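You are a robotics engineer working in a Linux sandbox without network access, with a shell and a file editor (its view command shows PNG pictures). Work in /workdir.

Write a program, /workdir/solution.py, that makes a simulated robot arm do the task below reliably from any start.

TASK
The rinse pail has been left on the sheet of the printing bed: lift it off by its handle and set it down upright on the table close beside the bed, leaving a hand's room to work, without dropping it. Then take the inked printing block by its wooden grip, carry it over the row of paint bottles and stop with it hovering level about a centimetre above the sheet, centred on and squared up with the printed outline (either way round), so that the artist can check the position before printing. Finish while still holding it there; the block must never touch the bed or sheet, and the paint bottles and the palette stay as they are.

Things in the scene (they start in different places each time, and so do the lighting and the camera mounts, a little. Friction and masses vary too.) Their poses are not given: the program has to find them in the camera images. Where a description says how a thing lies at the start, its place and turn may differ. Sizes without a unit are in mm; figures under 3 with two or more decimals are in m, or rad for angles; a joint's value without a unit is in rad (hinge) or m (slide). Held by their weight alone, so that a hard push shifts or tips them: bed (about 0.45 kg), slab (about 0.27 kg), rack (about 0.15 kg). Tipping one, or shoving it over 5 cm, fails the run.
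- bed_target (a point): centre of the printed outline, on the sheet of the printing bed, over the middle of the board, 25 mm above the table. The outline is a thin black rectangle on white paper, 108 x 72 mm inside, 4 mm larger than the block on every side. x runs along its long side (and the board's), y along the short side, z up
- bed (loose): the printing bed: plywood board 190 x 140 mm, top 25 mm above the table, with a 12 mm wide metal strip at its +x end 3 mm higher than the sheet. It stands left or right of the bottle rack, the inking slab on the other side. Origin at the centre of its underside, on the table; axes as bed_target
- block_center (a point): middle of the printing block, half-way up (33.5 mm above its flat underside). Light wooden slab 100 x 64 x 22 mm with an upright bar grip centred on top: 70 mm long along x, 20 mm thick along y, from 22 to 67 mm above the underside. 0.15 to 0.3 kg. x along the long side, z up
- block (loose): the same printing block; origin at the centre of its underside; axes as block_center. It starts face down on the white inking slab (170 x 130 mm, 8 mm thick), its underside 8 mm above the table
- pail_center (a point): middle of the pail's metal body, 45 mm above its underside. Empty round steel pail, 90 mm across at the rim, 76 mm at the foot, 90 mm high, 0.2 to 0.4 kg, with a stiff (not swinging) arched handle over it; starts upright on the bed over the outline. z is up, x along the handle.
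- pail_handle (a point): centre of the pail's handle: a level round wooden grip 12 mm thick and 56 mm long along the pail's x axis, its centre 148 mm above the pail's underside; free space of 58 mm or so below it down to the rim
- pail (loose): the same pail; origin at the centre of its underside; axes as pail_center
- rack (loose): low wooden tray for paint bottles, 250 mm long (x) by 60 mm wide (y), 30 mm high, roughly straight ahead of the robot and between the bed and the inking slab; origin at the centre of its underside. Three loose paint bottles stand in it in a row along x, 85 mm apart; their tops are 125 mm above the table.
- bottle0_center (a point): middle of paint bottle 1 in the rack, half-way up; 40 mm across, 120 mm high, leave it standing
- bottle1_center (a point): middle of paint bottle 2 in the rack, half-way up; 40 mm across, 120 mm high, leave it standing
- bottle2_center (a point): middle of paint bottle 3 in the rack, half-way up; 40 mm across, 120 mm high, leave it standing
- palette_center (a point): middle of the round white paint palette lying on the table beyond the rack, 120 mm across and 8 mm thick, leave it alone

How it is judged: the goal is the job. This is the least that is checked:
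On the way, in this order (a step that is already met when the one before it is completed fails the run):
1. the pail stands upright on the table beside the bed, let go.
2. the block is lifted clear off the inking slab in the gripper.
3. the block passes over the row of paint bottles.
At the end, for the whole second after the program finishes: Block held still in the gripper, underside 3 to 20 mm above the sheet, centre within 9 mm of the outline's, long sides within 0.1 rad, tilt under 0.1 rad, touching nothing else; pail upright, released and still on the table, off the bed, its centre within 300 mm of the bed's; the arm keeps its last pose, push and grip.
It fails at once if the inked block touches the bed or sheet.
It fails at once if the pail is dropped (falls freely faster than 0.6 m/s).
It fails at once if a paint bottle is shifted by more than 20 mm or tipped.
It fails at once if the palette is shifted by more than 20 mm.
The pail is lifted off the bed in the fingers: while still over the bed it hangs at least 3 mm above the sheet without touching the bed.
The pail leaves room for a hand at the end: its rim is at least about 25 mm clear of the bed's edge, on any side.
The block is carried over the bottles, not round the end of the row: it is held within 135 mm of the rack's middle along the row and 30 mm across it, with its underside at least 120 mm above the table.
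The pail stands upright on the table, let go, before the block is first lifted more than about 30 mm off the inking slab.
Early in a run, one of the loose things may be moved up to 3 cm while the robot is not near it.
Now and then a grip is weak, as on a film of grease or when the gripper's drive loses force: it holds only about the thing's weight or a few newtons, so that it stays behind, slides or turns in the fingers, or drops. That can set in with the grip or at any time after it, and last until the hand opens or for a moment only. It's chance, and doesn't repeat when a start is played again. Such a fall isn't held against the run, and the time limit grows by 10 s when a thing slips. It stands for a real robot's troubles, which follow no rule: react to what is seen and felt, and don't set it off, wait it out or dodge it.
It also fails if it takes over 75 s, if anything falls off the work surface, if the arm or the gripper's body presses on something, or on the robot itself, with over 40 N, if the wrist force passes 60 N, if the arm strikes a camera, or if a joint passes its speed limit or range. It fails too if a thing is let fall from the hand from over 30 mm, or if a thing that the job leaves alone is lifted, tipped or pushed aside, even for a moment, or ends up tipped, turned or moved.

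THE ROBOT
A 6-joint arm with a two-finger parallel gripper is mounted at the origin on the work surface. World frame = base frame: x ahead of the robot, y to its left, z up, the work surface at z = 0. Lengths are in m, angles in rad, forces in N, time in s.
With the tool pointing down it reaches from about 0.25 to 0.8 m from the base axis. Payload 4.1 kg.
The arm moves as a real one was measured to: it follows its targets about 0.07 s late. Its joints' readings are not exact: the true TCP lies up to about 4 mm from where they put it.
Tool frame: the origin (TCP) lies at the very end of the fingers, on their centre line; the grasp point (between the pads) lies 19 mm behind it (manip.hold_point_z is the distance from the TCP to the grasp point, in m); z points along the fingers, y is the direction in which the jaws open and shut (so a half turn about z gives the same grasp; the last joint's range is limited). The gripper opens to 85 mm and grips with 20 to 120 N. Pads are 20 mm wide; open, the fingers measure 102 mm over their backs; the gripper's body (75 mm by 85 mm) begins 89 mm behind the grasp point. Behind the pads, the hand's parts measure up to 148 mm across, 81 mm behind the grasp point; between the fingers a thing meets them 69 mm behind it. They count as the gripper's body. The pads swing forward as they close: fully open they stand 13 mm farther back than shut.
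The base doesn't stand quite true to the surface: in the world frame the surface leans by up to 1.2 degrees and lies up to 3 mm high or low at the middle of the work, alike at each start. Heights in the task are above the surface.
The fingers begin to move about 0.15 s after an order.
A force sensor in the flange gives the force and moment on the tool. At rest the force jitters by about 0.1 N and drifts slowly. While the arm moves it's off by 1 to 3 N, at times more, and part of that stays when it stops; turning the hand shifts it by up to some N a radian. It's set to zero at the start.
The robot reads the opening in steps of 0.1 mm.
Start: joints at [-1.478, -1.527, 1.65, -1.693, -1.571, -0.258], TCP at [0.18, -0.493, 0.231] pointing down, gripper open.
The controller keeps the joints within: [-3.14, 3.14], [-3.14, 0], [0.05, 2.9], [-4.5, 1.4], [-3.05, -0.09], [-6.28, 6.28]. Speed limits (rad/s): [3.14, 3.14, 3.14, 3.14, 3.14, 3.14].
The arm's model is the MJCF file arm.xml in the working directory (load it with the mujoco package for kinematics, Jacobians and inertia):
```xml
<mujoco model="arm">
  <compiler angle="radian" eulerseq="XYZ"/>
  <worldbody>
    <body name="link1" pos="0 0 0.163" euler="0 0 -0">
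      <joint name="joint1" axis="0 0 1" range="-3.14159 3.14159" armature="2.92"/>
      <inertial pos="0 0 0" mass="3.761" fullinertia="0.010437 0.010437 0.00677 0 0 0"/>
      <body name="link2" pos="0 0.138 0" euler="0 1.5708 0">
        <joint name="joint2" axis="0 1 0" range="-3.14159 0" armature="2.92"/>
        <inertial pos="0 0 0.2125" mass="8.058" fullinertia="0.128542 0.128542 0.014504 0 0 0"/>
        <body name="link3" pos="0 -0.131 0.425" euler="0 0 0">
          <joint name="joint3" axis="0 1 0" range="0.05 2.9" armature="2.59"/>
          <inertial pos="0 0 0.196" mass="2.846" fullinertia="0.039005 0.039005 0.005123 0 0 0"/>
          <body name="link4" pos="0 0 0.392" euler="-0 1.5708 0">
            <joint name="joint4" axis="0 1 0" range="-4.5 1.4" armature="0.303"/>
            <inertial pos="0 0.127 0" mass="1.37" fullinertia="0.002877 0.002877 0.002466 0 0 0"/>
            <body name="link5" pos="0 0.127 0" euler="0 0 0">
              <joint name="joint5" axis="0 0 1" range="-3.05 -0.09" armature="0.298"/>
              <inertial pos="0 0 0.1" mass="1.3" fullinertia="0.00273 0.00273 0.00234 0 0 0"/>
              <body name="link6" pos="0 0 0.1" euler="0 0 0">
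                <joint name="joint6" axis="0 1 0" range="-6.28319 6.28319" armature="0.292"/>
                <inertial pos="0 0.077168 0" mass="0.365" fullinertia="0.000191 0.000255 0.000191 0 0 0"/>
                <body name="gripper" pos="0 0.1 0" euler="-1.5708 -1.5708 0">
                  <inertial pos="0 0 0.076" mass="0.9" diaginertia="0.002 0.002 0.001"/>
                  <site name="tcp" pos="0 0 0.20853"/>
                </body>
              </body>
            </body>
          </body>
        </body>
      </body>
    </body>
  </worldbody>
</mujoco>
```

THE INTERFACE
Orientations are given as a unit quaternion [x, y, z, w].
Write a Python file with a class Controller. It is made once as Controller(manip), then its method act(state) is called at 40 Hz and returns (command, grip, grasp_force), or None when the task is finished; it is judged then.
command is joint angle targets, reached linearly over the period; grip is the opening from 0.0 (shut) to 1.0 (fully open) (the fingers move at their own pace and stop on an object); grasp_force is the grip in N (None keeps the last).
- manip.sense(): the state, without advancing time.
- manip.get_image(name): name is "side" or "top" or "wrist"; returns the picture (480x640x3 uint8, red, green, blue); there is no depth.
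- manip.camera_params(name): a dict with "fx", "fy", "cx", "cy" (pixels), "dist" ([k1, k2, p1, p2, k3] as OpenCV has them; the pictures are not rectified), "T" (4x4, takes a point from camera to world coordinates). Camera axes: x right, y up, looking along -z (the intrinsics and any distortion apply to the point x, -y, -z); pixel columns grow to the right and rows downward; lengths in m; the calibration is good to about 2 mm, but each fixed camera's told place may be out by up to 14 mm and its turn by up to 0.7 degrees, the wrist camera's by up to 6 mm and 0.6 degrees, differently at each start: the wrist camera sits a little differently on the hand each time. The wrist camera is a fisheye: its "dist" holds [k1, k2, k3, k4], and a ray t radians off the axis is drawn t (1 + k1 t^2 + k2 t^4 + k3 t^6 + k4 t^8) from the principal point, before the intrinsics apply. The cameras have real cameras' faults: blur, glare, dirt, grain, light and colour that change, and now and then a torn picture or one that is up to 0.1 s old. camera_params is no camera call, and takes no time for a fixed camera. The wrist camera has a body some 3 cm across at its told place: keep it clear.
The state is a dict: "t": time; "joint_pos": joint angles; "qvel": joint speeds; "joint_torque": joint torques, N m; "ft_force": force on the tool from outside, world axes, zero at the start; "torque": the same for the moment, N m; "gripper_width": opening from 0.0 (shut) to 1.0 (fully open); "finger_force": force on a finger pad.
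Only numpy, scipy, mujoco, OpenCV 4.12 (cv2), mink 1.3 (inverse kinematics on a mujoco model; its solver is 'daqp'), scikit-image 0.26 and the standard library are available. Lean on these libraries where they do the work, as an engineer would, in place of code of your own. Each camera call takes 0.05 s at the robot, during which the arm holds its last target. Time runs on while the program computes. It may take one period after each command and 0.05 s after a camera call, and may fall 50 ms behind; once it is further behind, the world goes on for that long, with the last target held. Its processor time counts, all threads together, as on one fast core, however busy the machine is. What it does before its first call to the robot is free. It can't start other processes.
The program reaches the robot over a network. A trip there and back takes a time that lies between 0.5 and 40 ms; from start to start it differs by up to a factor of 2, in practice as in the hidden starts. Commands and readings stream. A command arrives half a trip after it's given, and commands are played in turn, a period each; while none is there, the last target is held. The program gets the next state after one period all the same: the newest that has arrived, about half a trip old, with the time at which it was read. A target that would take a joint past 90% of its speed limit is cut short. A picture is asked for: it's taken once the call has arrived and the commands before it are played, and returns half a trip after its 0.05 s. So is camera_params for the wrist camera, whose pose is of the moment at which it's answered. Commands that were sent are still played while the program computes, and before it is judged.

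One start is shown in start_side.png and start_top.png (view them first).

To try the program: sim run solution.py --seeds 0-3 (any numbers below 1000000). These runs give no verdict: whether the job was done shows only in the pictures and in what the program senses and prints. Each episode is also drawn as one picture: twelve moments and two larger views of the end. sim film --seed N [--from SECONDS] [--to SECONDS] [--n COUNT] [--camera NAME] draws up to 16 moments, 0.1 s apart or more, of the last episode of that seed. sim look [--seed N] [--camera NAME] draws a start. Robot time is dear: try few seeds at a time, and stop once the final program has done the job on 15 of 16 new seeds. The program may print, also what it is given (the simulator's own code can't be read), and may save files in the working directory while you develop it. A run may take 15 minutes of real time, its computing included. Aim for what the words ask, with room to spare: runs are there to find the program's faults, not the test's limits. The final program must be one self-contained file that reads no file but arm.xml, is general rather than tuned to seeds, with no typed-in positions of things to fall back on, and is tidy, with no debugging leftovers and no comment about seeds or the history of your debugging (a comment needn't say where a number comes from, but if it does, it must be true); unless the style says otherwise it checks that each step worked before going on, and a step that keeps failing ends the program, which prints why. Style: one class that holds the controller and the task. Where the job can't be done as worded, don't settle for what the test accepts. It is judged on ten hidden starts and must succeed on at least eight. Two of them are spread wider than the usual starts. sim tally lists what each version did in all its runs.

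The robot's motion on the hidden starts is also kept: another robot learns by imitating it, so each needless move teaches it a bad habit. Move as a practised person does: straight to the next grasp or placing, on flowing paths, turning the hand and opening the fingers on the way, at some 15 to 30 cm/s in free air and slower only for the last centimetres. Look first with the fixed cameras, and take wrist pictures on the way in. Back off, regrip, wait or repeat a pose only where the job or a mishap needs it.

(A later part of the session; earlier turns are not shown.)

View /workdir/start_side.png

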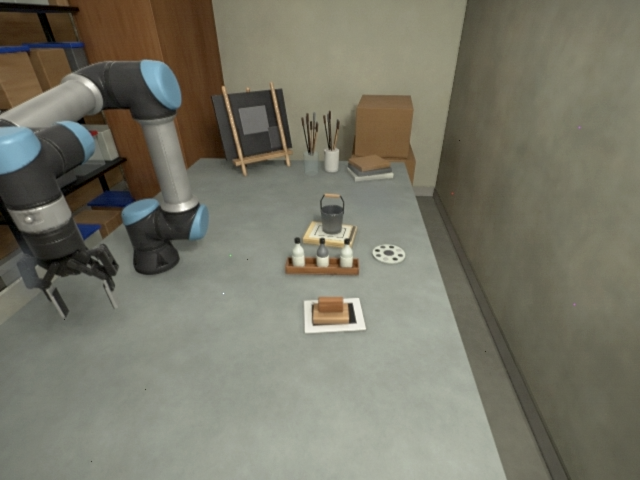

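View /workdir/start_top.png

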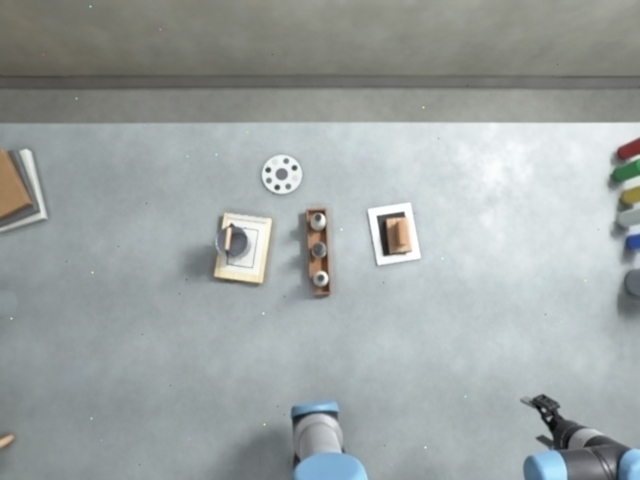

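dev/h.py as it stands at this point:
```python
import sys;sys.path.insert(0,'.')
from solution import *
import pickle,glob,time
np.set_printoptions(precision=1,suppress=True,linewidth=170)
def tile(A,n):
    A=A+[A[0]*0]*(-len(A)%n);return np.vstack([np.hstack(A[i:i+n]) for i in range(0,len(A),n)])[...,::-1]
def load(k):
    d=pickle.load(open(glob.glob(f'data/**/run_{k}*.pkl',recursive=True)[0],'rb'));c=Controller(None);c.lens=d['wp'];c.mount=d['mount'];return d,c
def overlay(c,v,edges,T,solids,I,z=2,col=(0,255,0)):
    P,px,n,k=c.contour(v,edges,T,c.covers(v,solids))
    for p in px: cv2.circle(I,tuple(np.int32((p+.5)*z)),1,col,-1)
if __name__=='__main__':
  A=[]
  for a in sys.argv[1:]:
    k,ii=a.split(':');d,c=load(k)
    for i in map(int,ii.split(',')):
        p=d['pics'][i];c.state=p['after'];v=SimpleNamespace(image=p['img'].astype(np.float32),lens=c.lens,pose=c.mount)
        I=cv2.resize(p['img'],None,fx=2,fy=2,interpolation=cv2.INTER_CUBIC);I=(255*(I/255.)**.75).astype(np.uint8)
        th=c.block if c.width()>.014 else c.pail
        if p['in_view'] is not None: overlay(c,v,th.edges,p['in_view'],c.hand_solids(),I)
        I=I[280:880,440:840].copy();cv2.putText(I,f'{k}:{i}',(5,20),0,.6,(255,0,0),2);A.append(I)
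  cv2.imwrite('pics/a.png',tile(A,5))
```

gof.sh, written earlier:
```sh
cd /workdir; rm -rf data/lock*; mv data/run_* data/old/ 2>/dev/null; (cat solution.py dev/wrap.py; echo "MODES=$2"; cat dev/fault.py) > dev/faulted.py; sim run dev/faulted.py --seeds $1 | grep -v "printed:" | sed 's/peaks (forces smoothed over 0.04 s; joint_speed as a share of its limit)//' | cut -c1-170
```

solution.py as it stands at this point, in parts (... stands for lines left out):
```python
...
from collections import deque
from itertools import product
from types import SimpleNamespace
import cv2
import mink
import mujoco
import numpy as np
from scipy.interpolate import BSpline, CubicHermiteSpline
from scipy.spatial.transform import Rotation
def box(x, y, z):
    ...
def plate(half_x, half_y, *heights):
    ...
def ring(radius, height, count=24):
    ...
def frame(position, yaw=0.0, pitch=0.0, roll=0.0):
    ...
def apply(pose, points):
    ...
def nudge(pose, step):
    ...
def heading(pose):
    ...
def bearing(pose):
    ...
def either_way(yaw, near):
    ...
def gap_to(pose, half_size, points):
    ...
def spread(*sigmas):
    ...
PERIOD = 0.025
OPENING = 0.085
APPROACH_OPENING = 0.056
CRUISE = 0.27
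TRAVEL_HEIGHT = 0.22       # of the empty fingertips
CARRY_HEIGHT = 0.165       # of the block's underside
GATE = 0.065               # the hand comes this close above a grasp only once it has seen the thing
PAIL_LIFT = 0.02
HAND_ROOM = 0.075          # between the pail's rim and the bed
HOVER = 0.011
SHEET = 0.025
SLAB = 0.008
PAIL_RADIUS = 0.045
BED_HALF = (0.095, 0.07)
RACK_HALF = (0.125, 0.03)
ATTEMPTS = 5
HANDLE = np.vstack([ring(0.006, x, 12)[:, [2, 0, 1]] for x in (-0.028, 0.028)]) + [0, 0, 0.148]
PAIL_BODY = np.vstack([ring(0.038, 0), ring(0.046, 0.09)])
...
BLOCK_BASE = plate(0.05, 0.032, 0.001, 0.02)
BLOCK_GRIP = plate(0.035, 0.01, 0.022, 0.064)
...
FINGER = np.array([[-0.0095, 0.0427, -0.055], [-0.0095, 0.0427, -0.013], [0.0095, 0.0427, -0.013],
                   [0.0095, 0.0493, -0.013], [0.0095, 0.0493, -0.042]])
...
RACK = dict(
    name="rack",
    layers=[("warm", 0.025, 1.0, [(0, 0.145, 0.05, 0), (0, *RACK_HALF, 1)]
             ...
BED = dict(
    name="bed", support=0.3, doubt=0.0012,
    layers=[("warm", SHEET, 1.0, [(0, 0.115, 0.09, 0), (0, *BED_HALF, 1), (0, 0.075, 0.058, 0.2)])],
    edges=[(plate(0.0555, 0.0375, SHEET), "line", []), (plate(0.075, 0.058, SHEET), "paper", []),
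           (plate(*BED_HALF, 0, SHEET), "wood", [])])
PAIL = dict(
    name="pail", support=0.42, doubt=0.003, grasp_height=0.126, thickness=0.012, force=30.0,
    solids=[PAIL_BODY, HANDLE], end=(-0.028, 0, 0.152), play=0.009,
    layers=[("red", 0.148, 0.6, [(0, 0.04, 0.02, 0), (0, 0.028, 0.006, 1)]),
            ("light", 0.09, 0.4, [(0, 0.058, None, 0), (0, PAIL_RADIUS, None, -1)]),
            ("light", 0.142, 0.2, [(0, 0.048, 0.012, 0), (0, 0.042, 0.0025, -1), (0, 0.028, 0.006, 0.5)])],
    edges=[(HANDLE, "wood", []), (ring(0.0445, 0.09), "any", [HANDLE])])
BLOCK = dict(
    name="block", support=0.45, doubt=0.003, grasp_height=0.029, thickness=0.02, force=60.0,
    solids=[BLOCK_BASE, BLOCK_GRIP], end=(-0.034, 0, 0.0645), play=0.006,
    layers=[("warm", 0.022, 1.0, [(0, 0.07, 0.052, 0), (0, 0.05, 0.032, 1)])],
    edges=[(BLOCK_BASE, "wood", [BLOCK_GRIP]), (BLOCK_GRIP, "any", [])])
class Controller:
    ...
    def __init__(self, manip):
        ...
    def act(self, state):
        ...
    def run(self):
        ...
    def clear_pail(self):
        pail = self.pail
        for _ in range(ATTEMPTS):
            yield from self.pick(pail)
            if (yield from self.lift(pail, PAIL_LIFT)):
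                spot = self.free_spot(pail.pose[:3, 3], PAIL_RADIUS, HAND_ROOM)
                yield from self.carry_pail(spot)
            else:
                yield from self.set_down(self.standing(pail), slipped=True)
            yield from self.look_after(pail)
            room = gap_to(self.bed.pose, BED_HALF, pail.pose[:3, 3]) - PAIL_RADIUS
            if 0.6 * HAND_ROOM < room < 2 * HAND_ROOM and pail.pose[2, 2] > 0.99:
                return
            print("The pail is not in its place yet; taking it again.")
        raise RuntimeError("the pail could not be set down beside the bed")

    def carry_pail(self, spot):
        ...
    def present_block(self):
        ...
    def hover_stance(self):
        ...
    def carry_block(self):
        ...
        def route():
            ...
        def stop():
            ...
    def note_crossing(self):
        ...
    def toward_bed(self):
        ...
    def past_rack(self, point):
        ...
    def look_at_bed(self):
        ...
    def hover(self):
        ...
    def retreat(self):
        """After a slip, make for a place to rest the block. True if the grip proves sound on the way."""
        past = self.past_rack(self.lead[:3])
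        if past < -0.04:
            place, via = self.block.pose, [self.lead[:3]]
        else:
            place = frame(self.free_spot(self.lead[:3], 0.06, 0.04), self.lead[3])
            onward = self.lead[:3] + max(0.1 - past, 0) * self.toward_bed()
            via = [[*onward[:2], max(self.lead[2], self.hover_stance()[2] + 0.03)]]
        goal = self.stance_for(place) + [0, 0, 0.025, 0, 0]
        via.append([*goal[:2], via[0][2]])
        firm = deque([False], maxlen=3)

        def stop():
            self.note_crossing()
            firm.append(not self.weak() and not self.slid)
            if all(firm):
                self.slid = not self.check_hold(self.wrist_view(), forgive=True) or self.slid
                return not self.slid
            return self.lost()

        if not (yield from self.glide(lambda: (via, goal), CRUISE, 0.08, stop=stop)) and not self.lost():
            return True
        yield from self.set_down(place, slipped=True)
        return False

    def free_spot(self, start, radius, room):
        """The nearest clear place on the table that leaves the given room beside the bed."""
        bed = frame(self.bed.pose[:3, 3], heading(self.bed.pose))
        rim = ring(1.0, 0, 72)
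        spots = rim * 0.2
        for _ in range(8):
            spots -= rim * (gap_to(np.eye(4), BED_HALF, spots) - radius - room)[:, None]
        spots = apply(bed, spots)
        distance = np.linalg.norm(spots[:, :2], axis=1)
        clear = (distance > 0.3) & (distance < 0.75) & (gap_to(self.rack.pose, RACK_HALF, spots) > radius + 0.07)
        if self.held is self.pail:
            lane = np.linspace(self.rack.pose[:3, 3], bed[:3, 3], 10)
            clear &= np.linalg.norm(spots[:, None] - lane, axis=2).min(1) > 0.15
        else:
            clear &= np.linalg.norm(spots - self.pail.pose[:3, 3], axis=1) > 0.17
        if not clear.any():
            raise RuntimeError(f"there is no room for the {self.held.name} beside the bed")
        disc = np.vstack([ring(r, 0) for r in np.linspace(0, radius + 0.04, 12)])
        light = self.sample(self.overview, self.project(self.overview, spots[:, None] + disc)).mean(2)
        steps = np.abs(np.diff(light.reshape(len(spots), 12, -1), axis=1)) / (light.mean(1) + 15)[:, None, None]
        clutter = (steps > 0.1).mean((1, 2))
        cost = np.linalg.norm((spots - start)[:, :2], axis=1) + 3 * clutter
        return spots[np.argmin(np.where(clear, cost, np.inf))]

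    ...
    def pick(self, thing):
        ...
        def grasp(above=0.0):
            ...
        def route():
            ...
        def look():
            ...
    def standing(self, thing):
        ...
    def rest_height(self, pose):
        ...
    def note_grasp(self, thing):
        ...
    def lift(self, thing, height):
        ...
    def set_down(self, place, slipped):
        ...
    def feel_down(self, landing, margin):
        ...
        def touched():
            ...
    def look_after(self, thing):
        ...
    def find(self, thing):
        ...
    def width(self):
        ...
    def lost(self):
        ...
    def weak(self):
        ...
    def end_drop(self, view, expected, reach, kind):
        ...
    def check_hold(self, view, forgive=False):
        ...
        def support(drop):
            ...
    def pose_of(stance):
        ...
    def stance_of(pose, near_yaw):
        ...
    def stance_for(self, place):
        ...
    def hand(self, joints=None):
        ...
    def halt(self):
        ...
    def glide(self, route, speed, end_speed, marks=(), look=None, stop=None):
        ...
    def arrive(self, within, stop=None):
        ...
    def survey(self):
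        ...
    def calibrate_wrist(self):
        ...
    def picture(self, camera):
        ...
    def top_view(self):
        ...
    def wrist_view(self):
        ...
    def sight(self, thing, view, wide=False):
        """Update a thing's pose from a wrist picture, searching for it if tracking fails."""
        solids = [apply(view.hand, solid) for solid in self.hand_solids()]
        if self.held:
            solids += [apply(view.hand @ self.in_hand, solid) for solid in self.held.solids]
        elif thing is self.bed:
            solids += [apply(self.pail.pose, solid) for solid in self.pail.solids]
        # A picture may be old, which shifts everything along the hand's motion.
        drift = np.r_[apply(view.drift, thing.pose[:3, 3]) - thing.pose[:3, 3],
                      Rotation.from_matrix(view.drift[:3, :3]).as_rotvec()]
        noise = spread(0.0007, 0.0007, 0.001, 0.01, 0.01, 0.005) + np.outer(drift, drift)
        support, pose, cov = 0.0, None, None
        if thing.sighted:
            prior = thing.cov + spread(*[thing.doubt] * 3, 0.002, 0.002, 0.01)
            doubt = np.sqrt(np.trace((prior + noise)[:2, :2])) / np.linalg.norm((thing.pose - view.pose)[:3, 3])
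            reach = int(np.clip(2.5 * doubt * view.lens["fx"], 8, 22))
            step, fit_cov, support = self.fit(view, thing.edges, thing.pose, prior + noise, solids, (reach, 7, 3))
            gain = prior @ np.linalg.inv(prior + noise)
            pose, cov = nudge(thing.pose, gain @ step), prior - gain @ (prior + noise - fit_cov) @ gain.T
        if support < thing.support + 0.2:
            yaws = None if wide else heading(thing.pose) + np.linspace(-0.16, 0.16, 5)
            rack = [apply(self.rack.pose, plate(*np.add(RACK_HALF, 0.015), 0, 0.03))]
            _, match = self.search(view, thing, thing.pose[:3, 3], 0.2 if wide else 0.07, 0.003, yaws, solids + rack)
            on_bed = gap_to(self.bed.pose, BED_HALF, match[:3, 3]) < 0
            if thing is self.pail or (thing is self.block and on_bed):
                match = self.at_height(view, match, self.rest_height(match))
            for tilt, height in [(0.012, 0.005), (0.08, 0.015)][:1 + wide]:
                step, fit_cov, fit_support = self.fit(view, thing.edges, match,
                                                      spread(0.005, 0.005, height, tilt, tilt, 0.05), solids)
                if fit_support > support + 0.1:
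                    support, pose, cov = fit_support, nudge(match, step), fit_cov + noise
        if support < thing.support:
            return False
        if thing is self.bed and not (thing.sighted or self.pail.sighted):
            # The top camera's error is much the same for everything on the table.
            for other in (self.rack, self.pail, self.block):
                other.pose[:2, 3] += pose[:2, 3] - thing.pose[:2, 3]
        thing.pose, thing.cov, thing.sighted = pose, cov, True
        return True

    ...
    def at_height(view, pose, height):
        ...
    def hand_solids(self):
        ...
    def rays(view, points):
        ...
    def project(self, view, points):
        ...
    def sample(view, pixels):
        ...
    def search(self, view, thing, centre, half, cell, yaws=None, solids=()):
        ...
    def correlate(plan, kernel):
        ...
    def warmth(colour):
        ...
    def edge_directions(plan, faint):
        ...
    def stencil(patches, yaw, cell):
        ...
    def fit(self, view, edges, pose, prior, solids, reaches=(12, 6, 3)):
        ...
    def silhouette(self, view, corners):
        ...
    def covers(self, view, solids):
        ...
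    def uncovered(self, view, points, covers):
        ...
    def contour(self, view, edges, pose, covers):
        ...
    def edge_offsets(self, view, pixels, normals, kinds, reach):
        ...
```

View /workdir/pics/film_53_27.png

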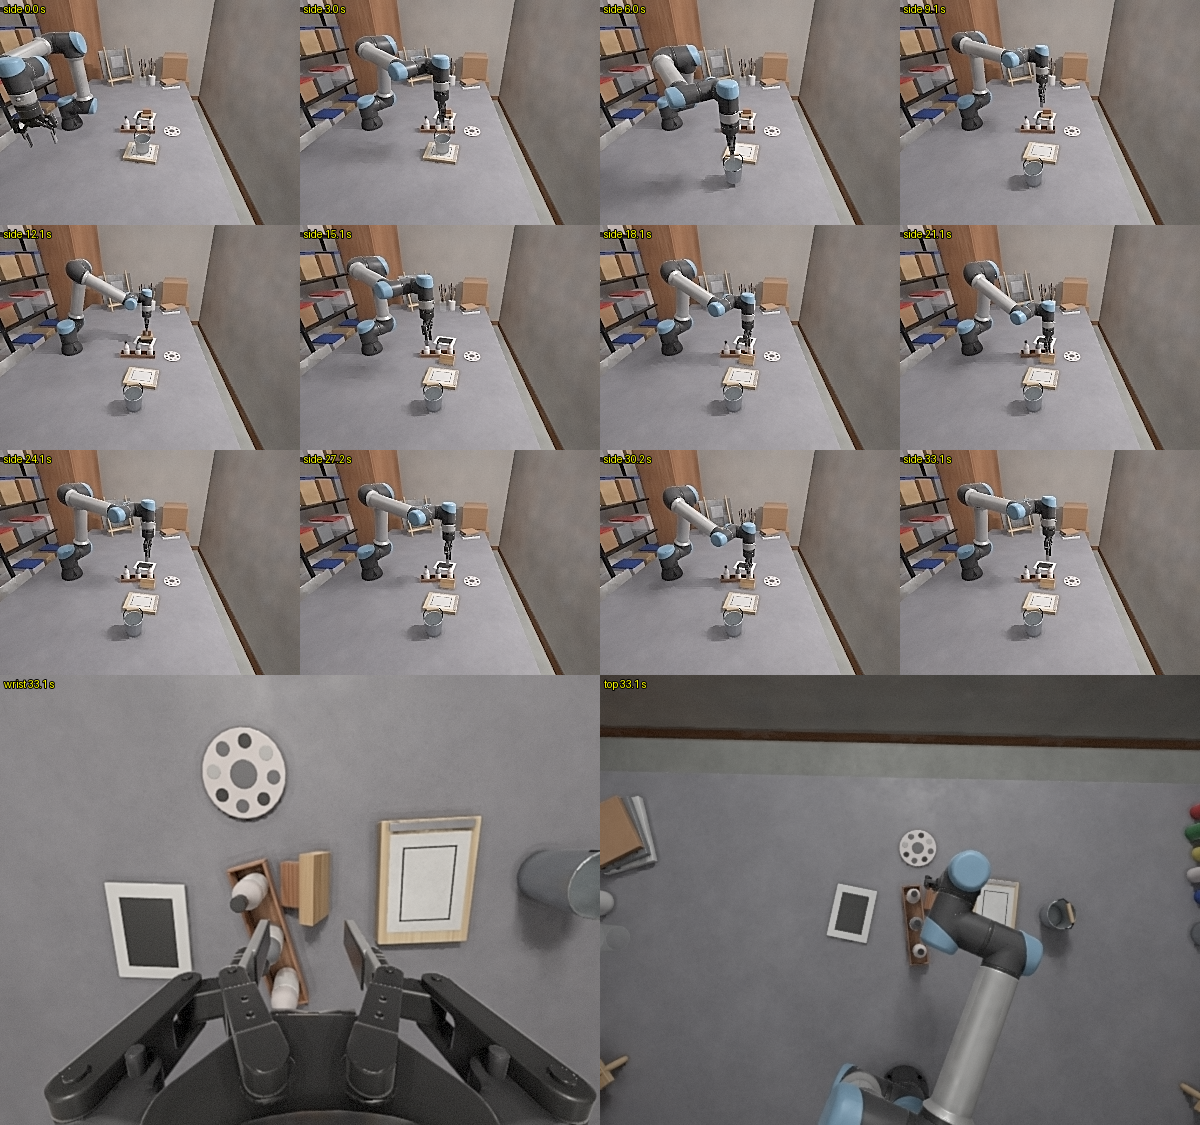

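```bash
cd /workdir && sed -n 333,632p solution.py
```

```bash
cd /workdir && cat dev/fault.py; cat dev/t11.py | head -50; sim tally | tail -20
```

```text

    # Picking and placing

    def pick(self, thing):
        """Fly in from wherever the hand is, looking on the way, and close on the thing's grip."""
        self.opening, self.force = APPROACH_OPENING, thing.force
        far = np.linalg.norm(thing.pose[:2, 3] - self.lead[:2]) > 0.08
        yaw = either_way(heading(thing.pose), bearing(thing.pose) if far else self.lead[3])

        def grasp(above=0.0):
            middle = apply(thing.pose, np.array([0, 0, thing.grasp_height + self.manip.hold_point_z]))
            height = self.standing(thing)[2, 3] + thing.grasp_height + above
            return np.r_[middle[:2], height, either_way(heading(thing.pose), yaw), 0]

        def route():
            gate = grasp(GATE)
            height = max(TRAVEL_HEIGHT, gate[2] + 0.05) if far else max(start[2], gate[2] + 0.02)
            clear = [[*start[:2], min(start[2] + 0.06, height)]] if start[2] < TRAVEL_HEIGHT - 0.01 else []
            return [*clear, [*(0.85 * start[:2] + 0.15 * gate[:2]), height], [*gate[:2], height]], gate

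        def look():
            view = self.wrist_view()
            if thing is self.pail:
                self.sight(self.bed, view)
            self.sight(thing, view)

        start = self.lead.copy()
        astride = np.linalg.norm(grasp()[:2] - start[:2]) < 0.012 and abs(grasp()[3] - start[3]) < 0.2
        if not astride:
            yield from self.glide(route, CRUISE, 0.12, (0.035,), look)
        if not thing.sighted:
            look()
        if not thing.sighted:
            yield from self.find(thing)
            yield from self.glide(lambda: ([], grasp(GATE)), 0.15, 0.1)
        yield from self.glide(lambda: ([], grasp()), 0.12, 0.06, () if astride else (0.035,), look)
        yield from self.arrive(0.004)
        self.opening = 0.0
        yield
        look()
        self.lead = grasp()
        self.note_grasp(thing)
        for _ in range(round(1.2 / PERIOD)):
            if self.state["finger_force"] > self.force - 2 or self.width() < thing.thickness / 2:
                break
            yield

    def standing(self, thing):
        """A thing's level pose at rest. The bed gives the pail's height better than its own edges do."""
        height = self.rest_height(thing.pose) if thing is self.pail else thing.pose[2, 3]
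        return frame([*thing.pose[:2, 3], height], heading(thing.pose))

    def rest_height(self, pose):
        """Height of the sheet or the table under a pose."""
        return self.bed.pose[2, 3] + SHEET * (gap_to(self.bed.pose, BED_HALF, pose[:3, 3]) < 0)

    def note_grasp(self, thing):
        """Keep the thing's pose in the hand.

        The pads centre the grip and square it up; along the jaws it stays where it was seen.
        """
        hand = self.pose_of(self.lead)
        x, _, z = apply(np.linalg.inv(hand), self.standing(thing)[:3, 3])
        pitch = -np.arcsin(hand[:3, 0] @ thing.pose[:3, 2])
        self.held, self.end_bias, self.sunk, self.slid = thing, None, 0.0, False
        self.in_hand = frame([x, 0, z], pitch=pitch if thing is self.block and abs(pitch) > 0.05 else 0, roll=np.pi)

    def lift(self, thing, height):
        """Raise the thing and check that it has come along."""
        goal = self.lead + [0, 0, height, 0, 0]
        if self.weak() or self.width() > thing.thickness + 0.003:
            return False
        yield from self.glide(lambda: ([], goal), 0.12, 0.12, stop=self.weak)
        yield from self.arrive(0.008 if thing is self.pail else 0.02, self.weak)
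        if not self.weak():
            self.check_hold(self.wrist_view())
        return not (self.weak() or self.slid)

    def set_down(self, place, slipped):
        """Lower the held thing until it is felt to stand, and let go."""
        thing = self.held
        if not self.lost() and self.hand()[2, 3] > self.stance_for(place)[2] + 0.002:
            # A firm grip on a thing that slid by an unknown amount could ram it into the table.
            unsure = slipped and not self.weak() and not self.check_hold(self.wrist_view())
            landing = np.r_[self.lead[:2], self.stance_for(place)[2], self.lead[3:]]
            yield from self.feel_down(landing, 0.022 if unsure else 0.006)
        if not self.lost():
            self.halt()
        thing.pose = self.hand() @ self.in_hand
        thing.pose = frame([*thing.pose[:2, 3], place[2, 3]], heading(thing.pose))
        thing.cov, thing.sighted = spread(0.003, 0.003, 0.005, 0.012, 0.012, 0.03), not self.lost()
        self.held, self.opening = None, APPROACH_OPENING
        for _ in range(round(1.0 / PERIOD)):
            if self.width() > thing.thickness + 0.02:
                return
            yield
        raise RuntimeError("the fingers do not open")

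    def feel_down(self, landing, margin):
        """Go down towards a stance, slowly at the last, until the held thing is felt to touch."""
        forces = deque(maxlen=12)

        def touched():
            forces.append(self.state["ft_force"][2])
            near = self.hand()[2, 3] < landing[2] + margin + 0.001
            return self.lost() or forces[-1] - np.median(forces) > (2.2 if near else 5)

        above, below = landing.copy(), landing - [0, 0, 0.003 if self.weak() else 0.012, 0, 0]
        above[2] = min(self.lead[2], landing[2] + margin)
        if (yield from self.glide(lambda: ([], above), 0.1, 0.025, stop=touched)):
            yield from self.glide(lambda: ([], below), 0.013, 0.013, stop=touched)

    def look_after(self, thing):
        """See where a thing stands that was let go or lost."""
        if not self.sight(thing, self.wrist_view()):
            yield from self.find(thing)

    def find(self, thing):
        """Search for a thing that is not where it should be: from the hand, then from the top camera."""
        for attempt in range(ATTEMPTS):
            yield from self.arrive(0.002)
            if self.sight(thing, self.wrist_view(), wide=attempt > 0):
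                return
            if attempt == 0:
                goal = np.r_[self.lead[:2], max(self.lead[2], TRAVEL_HEIGHT), self.lead[3:]]
                yield from self.glide(lambda: ([], goal), 0.2, 0.1)
            elif attempt == 1:
                score, pose = self.search(self.top_view(), thing, thing.pose[:3, 3], 0.3, 0.004)
                if score > 0.5:
                    thing.pose = pose
                    goal = np.r_[pose[:2, 3], self.lead[2:]]
                    yield from self.glide(lambda: ([], goal), 0.2, 0.1)
        raise RuntimeError(f"the {thing.name} is not to be seen standing upright")

    def width(self):
        return self.state["gripper_width"] * OPENING

    def lost(self):
        return self.width() < self.held.thickness / 2

    def weak(self):
        return self.state["finger_force"] < self.force - 4 or self.lost()

    def end_drop(self, view, expected, reach, kind):
        """How much lower than believed the held thing's far end shows; None if it is not clear."""
        end = apply(self.in_hand, self.held.end + np.outer(np.linspace(-1, 1, 5), [0, self.held.thickness / 4, 0]))
        drops = np.linspace(-0.02, 0.06, 17)
        rows = self.project(view, end[2] + np.outer(drops, [0, 0, 1]))[:, 1]
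        pixels = self.project(view, end + [0, 0, expected])
        offsets, clarity = self.edge_offsets(view, pixels, np.tile([0.0, 1.0], (5, 1)), np.full(5, kind), reach)
        if np.median(clarity) < 0.5 or np.median(np.abs(offsets - np.median(offsets))) > 1:
            return None
        return np.interp(-np.median(pixels[:, 1] + offsets), -rows, drops)

    def check_hold(self, view, forgive=False):
        """See how far the held thing has slid down in the fingers, and keep its pose there.

        With forgive, a slide counts as a slip only if it leaves too little of the grip between the pads.
        Returns whether the picture told.
        """
        def support(drop):
            return self.fit(view, self.held.edges, nudge(self.in_hand, [0, 0, drop, 0, 0, 0]),
                            spread(0.001, 0.001, 0.001, 0.01, 0.015, 0.01), self.hand_solids(), (4, 3))[2]

        view = SimpleNamespace(image=view.image, lens=view.lens, pose=self.mount)
        bias = self.end_bias or 0.0
        drop = self.end_drop(view, bias, 6, "wood")
        if drop is None:
            drop = self.end_drop(view, bias + 0.017, 18, "wood")
            if drop is None or support(drop - bias) < support(0) + 0.05:
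                return False
        drop -= bias
        if self.end_bias is None and drop < self.held.play:
            # A first small reading is the error of the earlier estimate, or for the pail that of this one.
            self.end_bias = drop if self.held is self.pail else 0.0
            self.in_hand[2, 3] += drop - self.end_bias
        elif drop > 0.002:
            self.in_hand[2, 3] += drop
            self.sunk += drop
        if forgive:
            self.sunk = 0.0
        self.slid = self.sunk > self.held.play or self.in_hand[2, 3] - self.held.grasp_height > 0.018
        return True

    # Motion

    @staticmethod
    def pose_of(stance):
        return frame(stance[:3], stance[3], stance[4], np.pi)

    @staticmethod
    def stance_of(pose, near_yaw):
        yaw = near_yaw + (heading(pose) - near_yaw + np.pi) % (2 * np.pi) - np.pi
        return np.r_[pose[:3, 3], yaw, -np.arcsin(pose[2, 0])]

    def stance_for(self, place):
        """The stance that puts the held thing level at a place, whichever way round is nearer."""
        level = frame(place[:3, 3], either_way(heading(place), self.lead[3]))
        return self.stance_of(level @ np.linalg.inv(self.in_hand), self.lead[3])

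    def hand(self, joints=None):
        self.measured.update(self.state["joint_pos"] if joints is None else joints)
        return self.measured.get_transform_frame_to_world("tcp", "site").as_matrix()

    def halt(self):
        self.lead = self.stance_of(self.hand(), 0.0 if self.lead is None else self.lead[3])
        self.trail.extend([self.lead.copy()] * self.trail.maxlen)

    def glide(self, route, speed, end_speed, marks=(), look=None, stop=None):
        """Lead the hand along a spline. False if stop() cuts the move short.

        route() gives the corners to round and the final stance; it is asked every period, so that
        the path follows what is seen. look() is called as each mark's distance remains.
        """
        start, marks, done = self.lead.copy(), list(marks), 0.0
        while done < 1:
            if stop and stop():
                return False
            corners, goal = route()
            points = np.array([start[:3], *corners, goal[:3]])
            degree = min(2, len(points) - 1)
            knots = np.r_[[0] * degree, np.linspace(0, 1, len(points) - degree + 1), [1] * degree]
            path = BSpline(knots, points, degree)(np.linspace(0, 1, 100))
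            run = np.r_[0, np.cumsum(np.linalg.norm(np.diff(path, axis=0), axis=1) + 1e-9)]
            pace = min(speed, end_speed + 1.5 * run[-1] * (1 - done)) / run[-1]
            done = min(1.0, done + PERIOD * min(pace, 0.9 / (np.abs(goal[3:] - start[3:]).max() + 1e-9)))
            turned = 0.5 - 0.5 * np.cos(np.pi * min(1.0, done / 0.85))
            self.lead = np.r_[[np.interp(done * run[-1], run, axis) for axis in path.T],
                              start[3:] + turned * (goal[3:] - start[3:])]
            yield
            if marks and run[-1] * (1 - done) <= marks[0]:
                marks = [mark for mark in marks if mark < run[-1] * (1 - done)]
                look()
        return True

    def arrive(self, within, stop=None):
        """Let the hand catch up with its leading stance."""
        for _ in range(round(0.6 / PERIOD)):
            if np.linalg.norm(self.hand()[:3, 3] - self.lead[:3]) < within or (stop and stop()):
                return
            yield

    # Finding things

    def survey(self):
        """Place the rack, the block, the bed and the pail roughly, from the top camera."""
        for _ in range(ATTEMPTS):
            view = self.overview = self.top_view()
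            scores = np.zeros(4)
            scores[0], rack = self.search(view, self.rack, [0.525, 0, 0], 0.3, 0.006)
            scores[1], block = self.search(view, self.block, rack[:3, 3] + [0, 0, SLAB], 0.42, 0.006)
            across = -0.25 * np.sign(apply(np.linalg.inv(rack), block[:3, 3])[1])
            scores[2], bed = self.search(view, self.bed, apply(rack, np.array([0, across, 0])), 0.24, 0.006)
            scores[3], pail = self.search(view, self.pail, bed[:3, 3] + [0, 0, SHEET], 0.11, 0.003)
            if (scores > [0.55, 0.65, 0.35, 0.35]).all():
                self.rack.pose, self.block.pose, self.bed.pose, self.pail.pose = rack, block, bed, pail
                return
        raise RuntimeError("the top camera does not show the rack, block, bed and pail")

    def calibrate_wrist(self):
        """Correct the wrist camera's told mount by where it sees the open fingers."""
        self.lens = self.manip.camera_params("wrist")
        told = np.linalg.inv(self.hand()) @ self.lens["T"]
        centre = frame(told[:3, 3])
        edges = [(finger - told[:3, 3], "dark", []) for finger in (FINGER, FINGER[::-1] * [1, -1, 1])]
        for _ in range(ATTEMPTS):
            view = SimpleNamespace(image=self.picture("wrist"), lens=self.lens, pose=told)
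            step, _, support = self.fit(view, edges, centre, spread(*[0.003] * 3, *[0.005] * 3), (), (20, 8, 3))
            if support > 0.6:
                self.mount = centre @ np.linalg.inv(nudge(centre, step)) @ told
                return
        print("The wrist camera does not show the fingers clearly; using its told mount.")
        self.mount = told

    def picture(self, camera):
        """A picture, smoothed and with its colours balanced so that the table is grey."""
        image = self.manip.get_image(camera)
        grey = np.median(image[:300:8, 100:540:8].reshape(-1, 3), axis=0) + 5
        return cv2.GaussianBlur(image.astype(np.float32), (3, 3), 0.6) * np.float32(grey.mean() / grey)

    def top_view(self):
        lens = self.manip.camera_params("top")
        return SimpleNamespace(image=self.picture("top"), lens=lens, pose=lens["T"])

    def wrist_view(self):
        """A wrist picture, with the hand's pose at the start of the call and its motion then."""
        before = self.state
        image = self.picture("wrist")
        after = self.state = self.manip.sense()
        joints = CubicHermiteSpline([before["t"], after["t"]], [before["joint_pos"], after["joint_pos"]],
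                                    [before["qvel"], after["qvel"]])
        moment = max(before["t"], after["t"] - 0.05)
        hand = self.hand(joints(moment))
        earlier = self.hand(joints(moment) - 0.05 * joints(moment, 1))
        return SimpleNamespace(image=image, lens=self.lens, pose=hand @ self.mount, hand=hand,
                               drift=hand @ np.linalg.inv(earlier))

    def sight(self, thing, view, wide=False):
        """Update a thing's pose from a wrist picture, searching for it if tracking fails."""
        solids = [apply(view.hand, solid) for solid in self.hand_solids()]
```

```text

_Traced = Controller
class Controller(_Traced):
    """Dev only: fakes a fault, chosen by the order in which the runs start."""
    def __init__(s,m):
        super().__init__(m)
        for i,mode in enumerate(MODES):
            try: _os.mkdir(f'/workdir/data/lock{i}'); s.mode=mode; break
            except FileExistsError: pass
        s.t0=None; s.over=False; print('FAULT',s.mode)
    def act(s,st):
        kind,when=s.mode
        if s.t0 is None and s.held is not None:
            h=s.hand()[:3,3]
            if (when=='pailbed' and s.tag=='carry_pail' or when=='pailoff' and s.tag=='carry_pail' and gap_to(s.bed.pose,BED_HALF,h)>.04
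                or when=='rise' and s.tag=='carry_block' and h[2]>.15 or when=='rack' and s.tag=='carry_block' and s.past_rack(h)>-.05
                or when=='past' and s.tag=='carry_block' and s.past_rack(h)>.055 or when=='hover' and s.tag=='hover'): s.t0=st['t']; print('fault at',s.t0)
        on = s.t0 is not None and not s.over
        if on and s.held is None: s.over=True; on=False
        if on and kind=='weak': st=dict(st,finger_force=15.)
        r=super().act(st)
        if r and on and kind=='drop' and st['t']<s.t0+.1: r=(r[0],.5,r[2])
        return r
import sys;sys.path.insert(0,'dev')
from h import *
import re
# replay the approaches in sequence; compare with a fresh search + fit of the last, at-rest picture
for f in sorted(glob.glob('data/**/run_*.pkl',recursive=True)):
  if int(f[:-4].split('_')[-1])<15290 or '25850' in f: continue
  d=pickle.load(open(f,'rb'));c=Controller(None);c.lens=d['wp'];c.mount=d['mount'];P=d['pics']
  txt=open(f[:-3]+'txt').read();r=re.search(r'survey.*?\[(.*?)\]',txt).group(1).split();c.rack.pose=frame([float(r[0])/1e3,float(r[1])/1e3,0],float(r[2])/100)
  for th in (c.bed,c.pail,c.block): th.pose=P[0]['poses'][th.name].copy()
  of=c.fit;Q=[]
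  def ff(*a): r=of(*a);Q.append(r[2]);return r
  c.fit=ff;o=[]
  def V(i):
      p=P[i];c.state=p['after'];return SimpleNamespace(image=p['img'].astype(np.float32),lens=c.lens,pose=p['T']@c.mount,hand=p['T'],drift=p['drift'])
  for name in ('pail','block'):
    idx=[]
    for x in re.findall(r'p(\d+) '+name,txt):
        if not idx or int(x)==idx[-1]+1: idx.append(int(x))
    if len(idx)>3: idx=[idx[0]]+idx[-2:]
    th=getattr(c,name);H=[]
    for i in idx:
        if name=='pail': c.sight(c.bed,V(i))
        Q.clear();ok=c.sight(th,V(i));H.append(('/'.join(f'{q*100:.0f}' for q in Q)+'X'*(not ok),apply(th.pose,np.array([0,0,.148 if name=='pail' else 0]))))
    T=th.pose;o.append(' | '+' '.join(f"{q}({np.linalg.norm((p-H[-1][1])[:2])*1e3:.0f},{(p-H[-1][1])[2]*1e3:.0f})" for q,p in H))
    if name=='block':
        li=idx[-1]+1;p=P[li];c.held=th;c.lead=None;hand=[l for l in d['log'] if l[2]=='lift' and l[0]['t']>P[idx[-1]]['after']['t']][0][0]['joint_pos']
        c.lead=c.stance_of(c.hand(hand),0);c.note_grasp(th);told=c.check_hold(V(li));o.append(f'bias {c.end_bias and round(c.end_bias*1e3,1)} slid {c.slid} tablez-pred {(T[2,3]-.008+.0015+.011*T[1,3])*1e3:.1f} bed {(c.bed.pose[2,3]+.0015+.011*c.bed.pose[1,3])*1e3:.1f}')
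  print(f.split('_')[-2],int(np.median(P[0]['img'])),*o)
version 1, dev/cap.py: 12 runs, on seeds 0-11; peak wrist force 0 N, highest fall 0 mm, largest shift of a thing to be left alone 0 mm
version 2, dev/v0.py: 4 runs, on seeds 0-3; peak wrist force 6 N, highest fall 1 mm, largest shift of a thing to be left alone 0 mm
version 3, dev/traced.py: 4 runs, on seeds 0-3; peak wrist force 32 N, highest fall 17 mm, largest shift of a thing to be left alone 0 mm
version 4, dev/traced.py: 8 runs, on seeds 0-7; peak wrist force 32 N, highest fall 5 mm, largest shift of a thing to be left alone 0 mm
version 5, dev/traced.py: 12 runs, on seeds 0,8-18; peak wrist force 13 N, highest fall 0 mm, largest shift of a thing to be left alone 0 mm
version 6, dev/faulted.py: 8 runs, on seeds 19-26; peak wrist force 20 N, highest fall 105 mm, largest shift of a thing to be left alone 0 mm
version 7, dev/traced.py: 2 runs, on seeds 24-25; peak wrist force 10 N, highest fall 0 mm, largest shift of a thing to be left alone 0 mm
version 8, dev/faulted.py: 3 runs, on seeds 27-29; peak wrist force 44 N, highest fall 117 mm, largest shift of a thing to be left alone 15 mm
The program as it stands hasn't run.
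```

```bash
cd /workdir && python - <<'E'
s=open('solution.py').read()
def rep(a,b):
    global s
    assert s.count(a)==1,a
    s=s.replace(a,b)
rep("self.free_spot(pail.pose[:3, 3], PAIL_RADIUS, HAND_ROOM)","self.free_spot(pail.pose[:3, 3], PAIL_RADIUS, [HAND_ROOM])")
rep("self.free_spot(self.lead[:3], 0.06, 0.04)","self.free_spot(self.lead[:3], 0.06, [0.04, 0.08, 0.12, 0.16])")
rep('''    def free_spot(self, start, radius, room):
        """The nearest clear place on the table that leaves the given room beside the bed."""''','''    def free_spot(self, start, radius, rooms):
        """The nearest clear place on the table that leaves one of the given rooms beside the bed."""''')
rep('''        rim = ring(1.0, 0, 72)
''','''        rim, room = np.tile(ring(1.0, 0, 72), (len(rooms), 1)), np.repeat(rooms, 72)
''')
rep('''        disc = np.vstack([ring(r, 0)''','''        spots = spots[clear]
        disc = np.vstack([ring(r, 0)''')
rep('''        cost = np.linalg.norm((spots - start)[:, :2], axis=1) + 3 * clutter
        return spots[np.argmin(np.where(clear, cost, np.inf))]''','''        return spots[np.argmin(np.linalg.norm((spots - start)[:, :2], axis=1) + 3 * clutter)]''')
rep('''                if fit_support > support + 0.1:
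''','''                # A fit well above the surface is of a thing lying on its side.
                if fit_support > support + 0.1 and step[2] < 0.02:
''')
open('solution.py','w').write(s)
E
cat > dev/t12.py <<'E'
import sys;sys.path.insert(0,'dev')
from h import *
import re,time
for f in sorted(glob.glob('data/**/run_*.pkl',recursive=True)):
  if int(f[:-4].split('_')[-1])<15290: continue
  d=pickle.load(open(f,'rb'));c=Controller(None);P=d['pics']
  txt=open(f[:-3]+'txt').read();r=re.search(r'survey.*?\[(.*?)\]',txt).group(1).split();c.rack.pose=frame([float(r[0])/1e3,float(r[1])/1e3,0],float(r[2])/100)
  c.bed.pose=P[-1]['poses']['bed'];c.pail.pose=P[-1]['poses']['pail'];c.held=c.block
  T=np.eye(4);T[2,3]=1.2
  c.overview=SimpleNamespace(image=np.zeros((480,640,3),np.float32),lens=dict(fx=400,fy=400,cx=320,cy=240,dist=[0]*5),pose=T)
  st=(c.rack.pose[:3,3]+c.bed.pose[:3,3])/2
  t=time.time()
  try: sp=c.free_spot(st,.06,[.04,.08,.12,.16]); print(f.split('_')[-2],np.round(st[:2],2),np.round(sp[:2],2),round(np.linalg.norm((sp-st)[:2]),2),round(time.time()-t,3))
  except RuntimeError as e: print(f,e)
E
python dev/t12.py; python dev/t11.py | grep -c X; python dev/t11.py | grep X
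```

```text
10366 [0.5 0. ] [0.7 0. ] 0.19 0.006
10532 [ 0.5 -0.2] [ 0.3 -0.3] 0.18 0.003
10879 [0.5 0.1] [0.3 0.2] 0.19 0.003
11456 [ 0.5 -0.2] [ 0.3 -0.2] 0.16 0.003
22178 [ 0.6 -0. ] [ 0.4 -0. ] 0.18 0.003
22179 [ 0.4 -0.1] [ 0.6 -0.1] 0.2 0.003
22181 [0.5 0.2] [0.7 0.2] 0.2 0.003
22184 [ 0.4 -0.2] [ 0.2 -0.2] 0.2 0.003
22592 [0.6 0.2] [0.3 0.1] 0.26 0.002
22595 [ 0.5 -0.1] [ 0.7 -0.1] 0.18 0.003
22596 [ 0.6 -0.1] [ 0.4 -0.1] 0.2 0.003
22599 [0.6 0.1] [0.4 0.1] 0.21 0.003
25735 [0.5 0.2] [0.3 0.2] 0.23 0.002
25850 [ 0.5 -0.2] [ 0.3 -0.2] 0.19 0.004
25856 [0.6 0.1] [0.4 0.1] 0.19 0.002
25997 [ 0.5 -0.2] [ 0.7 -0.2] 0.19 0.003
26107 [0.5 0.2] [0.3 0.3] 0.2 0.003
26983 [0.5 0. ] [0.7 0.1] 0.19 0.002
28425 [0.5 0.1] [0.3 0.2] 0.2 0.003
2915 [0.5 0. ] [0.7 0.1] 0.19 0.002
2916 [ 0.5 -0.2] [ 0.7 -0.2] 0.2 0.003
29233 [ 0.5 -0. ] [ 0.7 -0.1] 0.2 0.003
3458 [0.6 0.1] [0.4 0.1] 0.21 0.003
3460 [0.6 0.2] [0.4 0.2] 0.18 0.003
3462 [ 0.5 -0.1] [ 0.7 -0.1] 0.2 0.003
3463 [0.5 0.1] [0.7 0.1] 0.2 0.003
7063 [0.4 0.2] [0.6 0.3] 0.19 0.003
7066 [ 0.6 -0.2] [ 0.5 -0.2] 0.19 0.002
7069 [ 0.5 -0.2] [ 0.3 -0.2] 0.19 0.003
7072 [ 0.5 -0. ] [ 0.3 -0.1] 0.23 0.003
5554 [ 0.6 -0.2] [ 0.4 -0.2] 0.17 0.003
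5555 [ 0.5 -0. ] [0.7 0.1] 0.18 0.003
5557 [0.6 0.2] [0.3 0.3] 0.23 0.001
1
2916 200  | 35X(40,12) 61(1,-3) 70(0,0)  | 65(2,-5) 50/39(1,-8) 58/34(0,0) bias 0.0 slid False tablez-pred 6.7 bed -0.4
```

```bash
cd /workdir && bash dev/gof.sh 28 "[('weak','past')]"; sed -n '/carry_block/,$p' data/run_*.txt
```

```text
seed 28: ran (23.14 s, 0.41 s of it while the program computed)
  : {'wrist_N': 8.53, 'joint_speed': 0.35}
    FAULT ('weak', 'past')
    fault at 15.625
    15.62 WEAK 15.0 17.5 retreat
    18.12 firm 15.0 17.5 set_down
    The block slipped; taking it again.
    The block hovers over the outline.
    est [ 0.5  0.1 12.2] inhand [ 0.4  0.  27.7] bias 0.0 room 74 crossed True
    /workdir/data/run_11327_16132 15 pics
seed 28 drawn, picture: /workdir/pics/film_54_28.png
1 run
13.93 > carry_block [ 515.7 -134.8   60.7]
15.62 > retreat [556.3 184.1 188.5]
15.62 WEAK 15.0 17.5
17.18 > set_down [330.3 290.5  73.5]
18.12 firm 15.0 17.5
18.48 > look_after [329.1 290.7  26.9]
18.55 p9 block True 0.77 [329.1 291.   -3.9] [ -0.5   0.6 -23.2] hand [329.1 290.7  26.9] v 0.0
18.55 > pick [329.1 290.7  26.9]
18.70 p10 block True 0.80 [329. 291.  -4.] [ -0.8   0.8 -23.1] hand [329.1 290.8  26.9] v 0.0
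19.05 > lift [328.9 291.5  25.3]
19.50 p11 hold -1.3mm  [ 0.4  0.  27.7]
19.50 > carry_block [328.7 291.5  47.8]
20.28 p12 hold -1.0mm  [ 0.4  0.  27.7]
20.28 p12 bed True 0.91 [578.  354.   -3.8] [ -1.5   1.4 -27.6] hand [429.1 316.7 117.3] v 0.27
21.01 p13 hold -0.8mm  [ 0.4  0.  27.7]
21.01 p13 bed True 0.88 [577.6 353.4  -4.6] [ -1.6   1.7 -27.8] hand [550.  347.7 100.8] v 0.12
21.51 > hover [574.8 353.6  70.4]
21.83 p14 hold none none  [ 0.4  0.  27.7]
21.83 p14 bed True 0.98 [576.8 353.3  -5.9] [ -1.5   1.7 -27.9] hand [576.3 354.   59.5] v 0.01
21.83 end
```

```bash
cd /workdir && python -m pyflakes solution.py 2>&1 | head; python - <<'E'
import re,ast
s=open('/workdir/solution.py').read()
t=ast.parse(s)
names=[n.name for n in ast.walk(t) if isinstance(n,ast.FunctionDef)]+re.findall(r'^([A-Z_]+) =',s,re.M)+re.findall(r'self\.(\w+)',s)+['deque','product','BSpline','CubicHermiteSpline','mujoco']
print([n for n in set(names) if len(re.findall(r'\b'+n+r'\b',s))<2], max(map(len,s.splitlines())), len(s.splitlines()))
for f in ast.walk(t):
    if isinstance(f,ast.FunctionDef):
        st={n.id for n in ast.walk(f) if isinstance(n,ast.Name) and isinstance(n.ctx,ast.Store)}|{a.arg for a in f.args.args}
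        ld={n.id for n in ast.walk(f) if isinstance(n,ast.Name) and isinstance(n.ctx,ast.Load)}
        if st-ld-{'_'}: print(f.name,st-ld)
E
sim run solution.py --seeds 100-107 | cut -c1-200
```

```text
['act', '__init__'] 118 877
search {'score'}
seed 100: ran (18.26 s, 0.41 s of it while the program computed)
  peaks (forces smoothed over 0.04 s; joint_speed as a share of its limit): {'wrist_N': 9.81, 'joint_speed': 0.24}
  printed:
    The block hovers over the outline.
seed 101: ran (16.11 s, 0.41 s of it while the program computed)
  peaks (forces smoothed over 0.04 s; joint_speed as a share of its limit): {'wrist_N': 8.97, 'joint_speed': 0.21}
  printed:
    The block hovers over the outline.
seed 102: ran (21.97 s, 0.42 s of it while the program computed)
  peaks (forces smoothed over 0.04 s; joint_speed as a share of its limit): {'wrist_N': 9.65, 'joint_speed': 0.36}
  printed:
    The block slipped; taking it again.
    The block hovers over the outline.
seed 103: ran (17.04 s, 0.4 s of it while the program computed)
  peaks (forces smoothed over 0.04 s; joint_speed as a share of its limit): {'wrist_N': 19.65, 'joint_speed': 0.36}
  printed:
    The block hovers over the outline.
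seed 104: ran (18.15 s, 0.42 s of it while the program computed)
  peaks (forces smoothed over 0.04 s; joint_speed as a share of its limit): {'wrist_N': 5.84, 'joint_speed': 0.33}
  printed:
    The block hovers over the outline.
seed 105: ran (17.76 s, 0.4 s of it while the program computed)
  peaks (forces smoothed over 0.04 s; joint_speed as a share of its limit): {'wrist_N': 9.51, 'joint_speed': 0.22}
  printed:
    The block hovers over the outline.
seed 106: ran (17.02 s, 0.42 s of it while the program computed)
  peaks (forces smoothed over 0.04 s; joint_speed as a share of its limit): {'wrist_N': 5.33, 'joint_speed': 0.19}
  printed:
    The block hovers over the outline.
seed 107: ran (17.99 s, 0.41 s of it while the program computed)
  peaks (forces smoothed over 0.04 s; joint_speed as a share of its limit): {'wrist_N': 6.24, 'joint_speed': 0.23}
  printed:
    The block hovers over the outline.
seed 100 drawn, picture: /workdir/pics/film_62_100.png
seed 101 drawn, picture: /workdir/pics/film_62_101.png
seed 102 drawn, picture: /workdir/pics/film_62_102.png
seed 103 drawn, picture: /workdir/pics/film_62_103.png
seed 104 drawn, picture: /workdir/pics/film_62_104.png
seed 105 drawn, picture: /workdir/pics/film_62_105.png
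seed 106 drawn, picture: /workdir/pics/film_62_106.png
seed 107 drawn, picture: /workdir/pics/film_62_107.png
8 run
```

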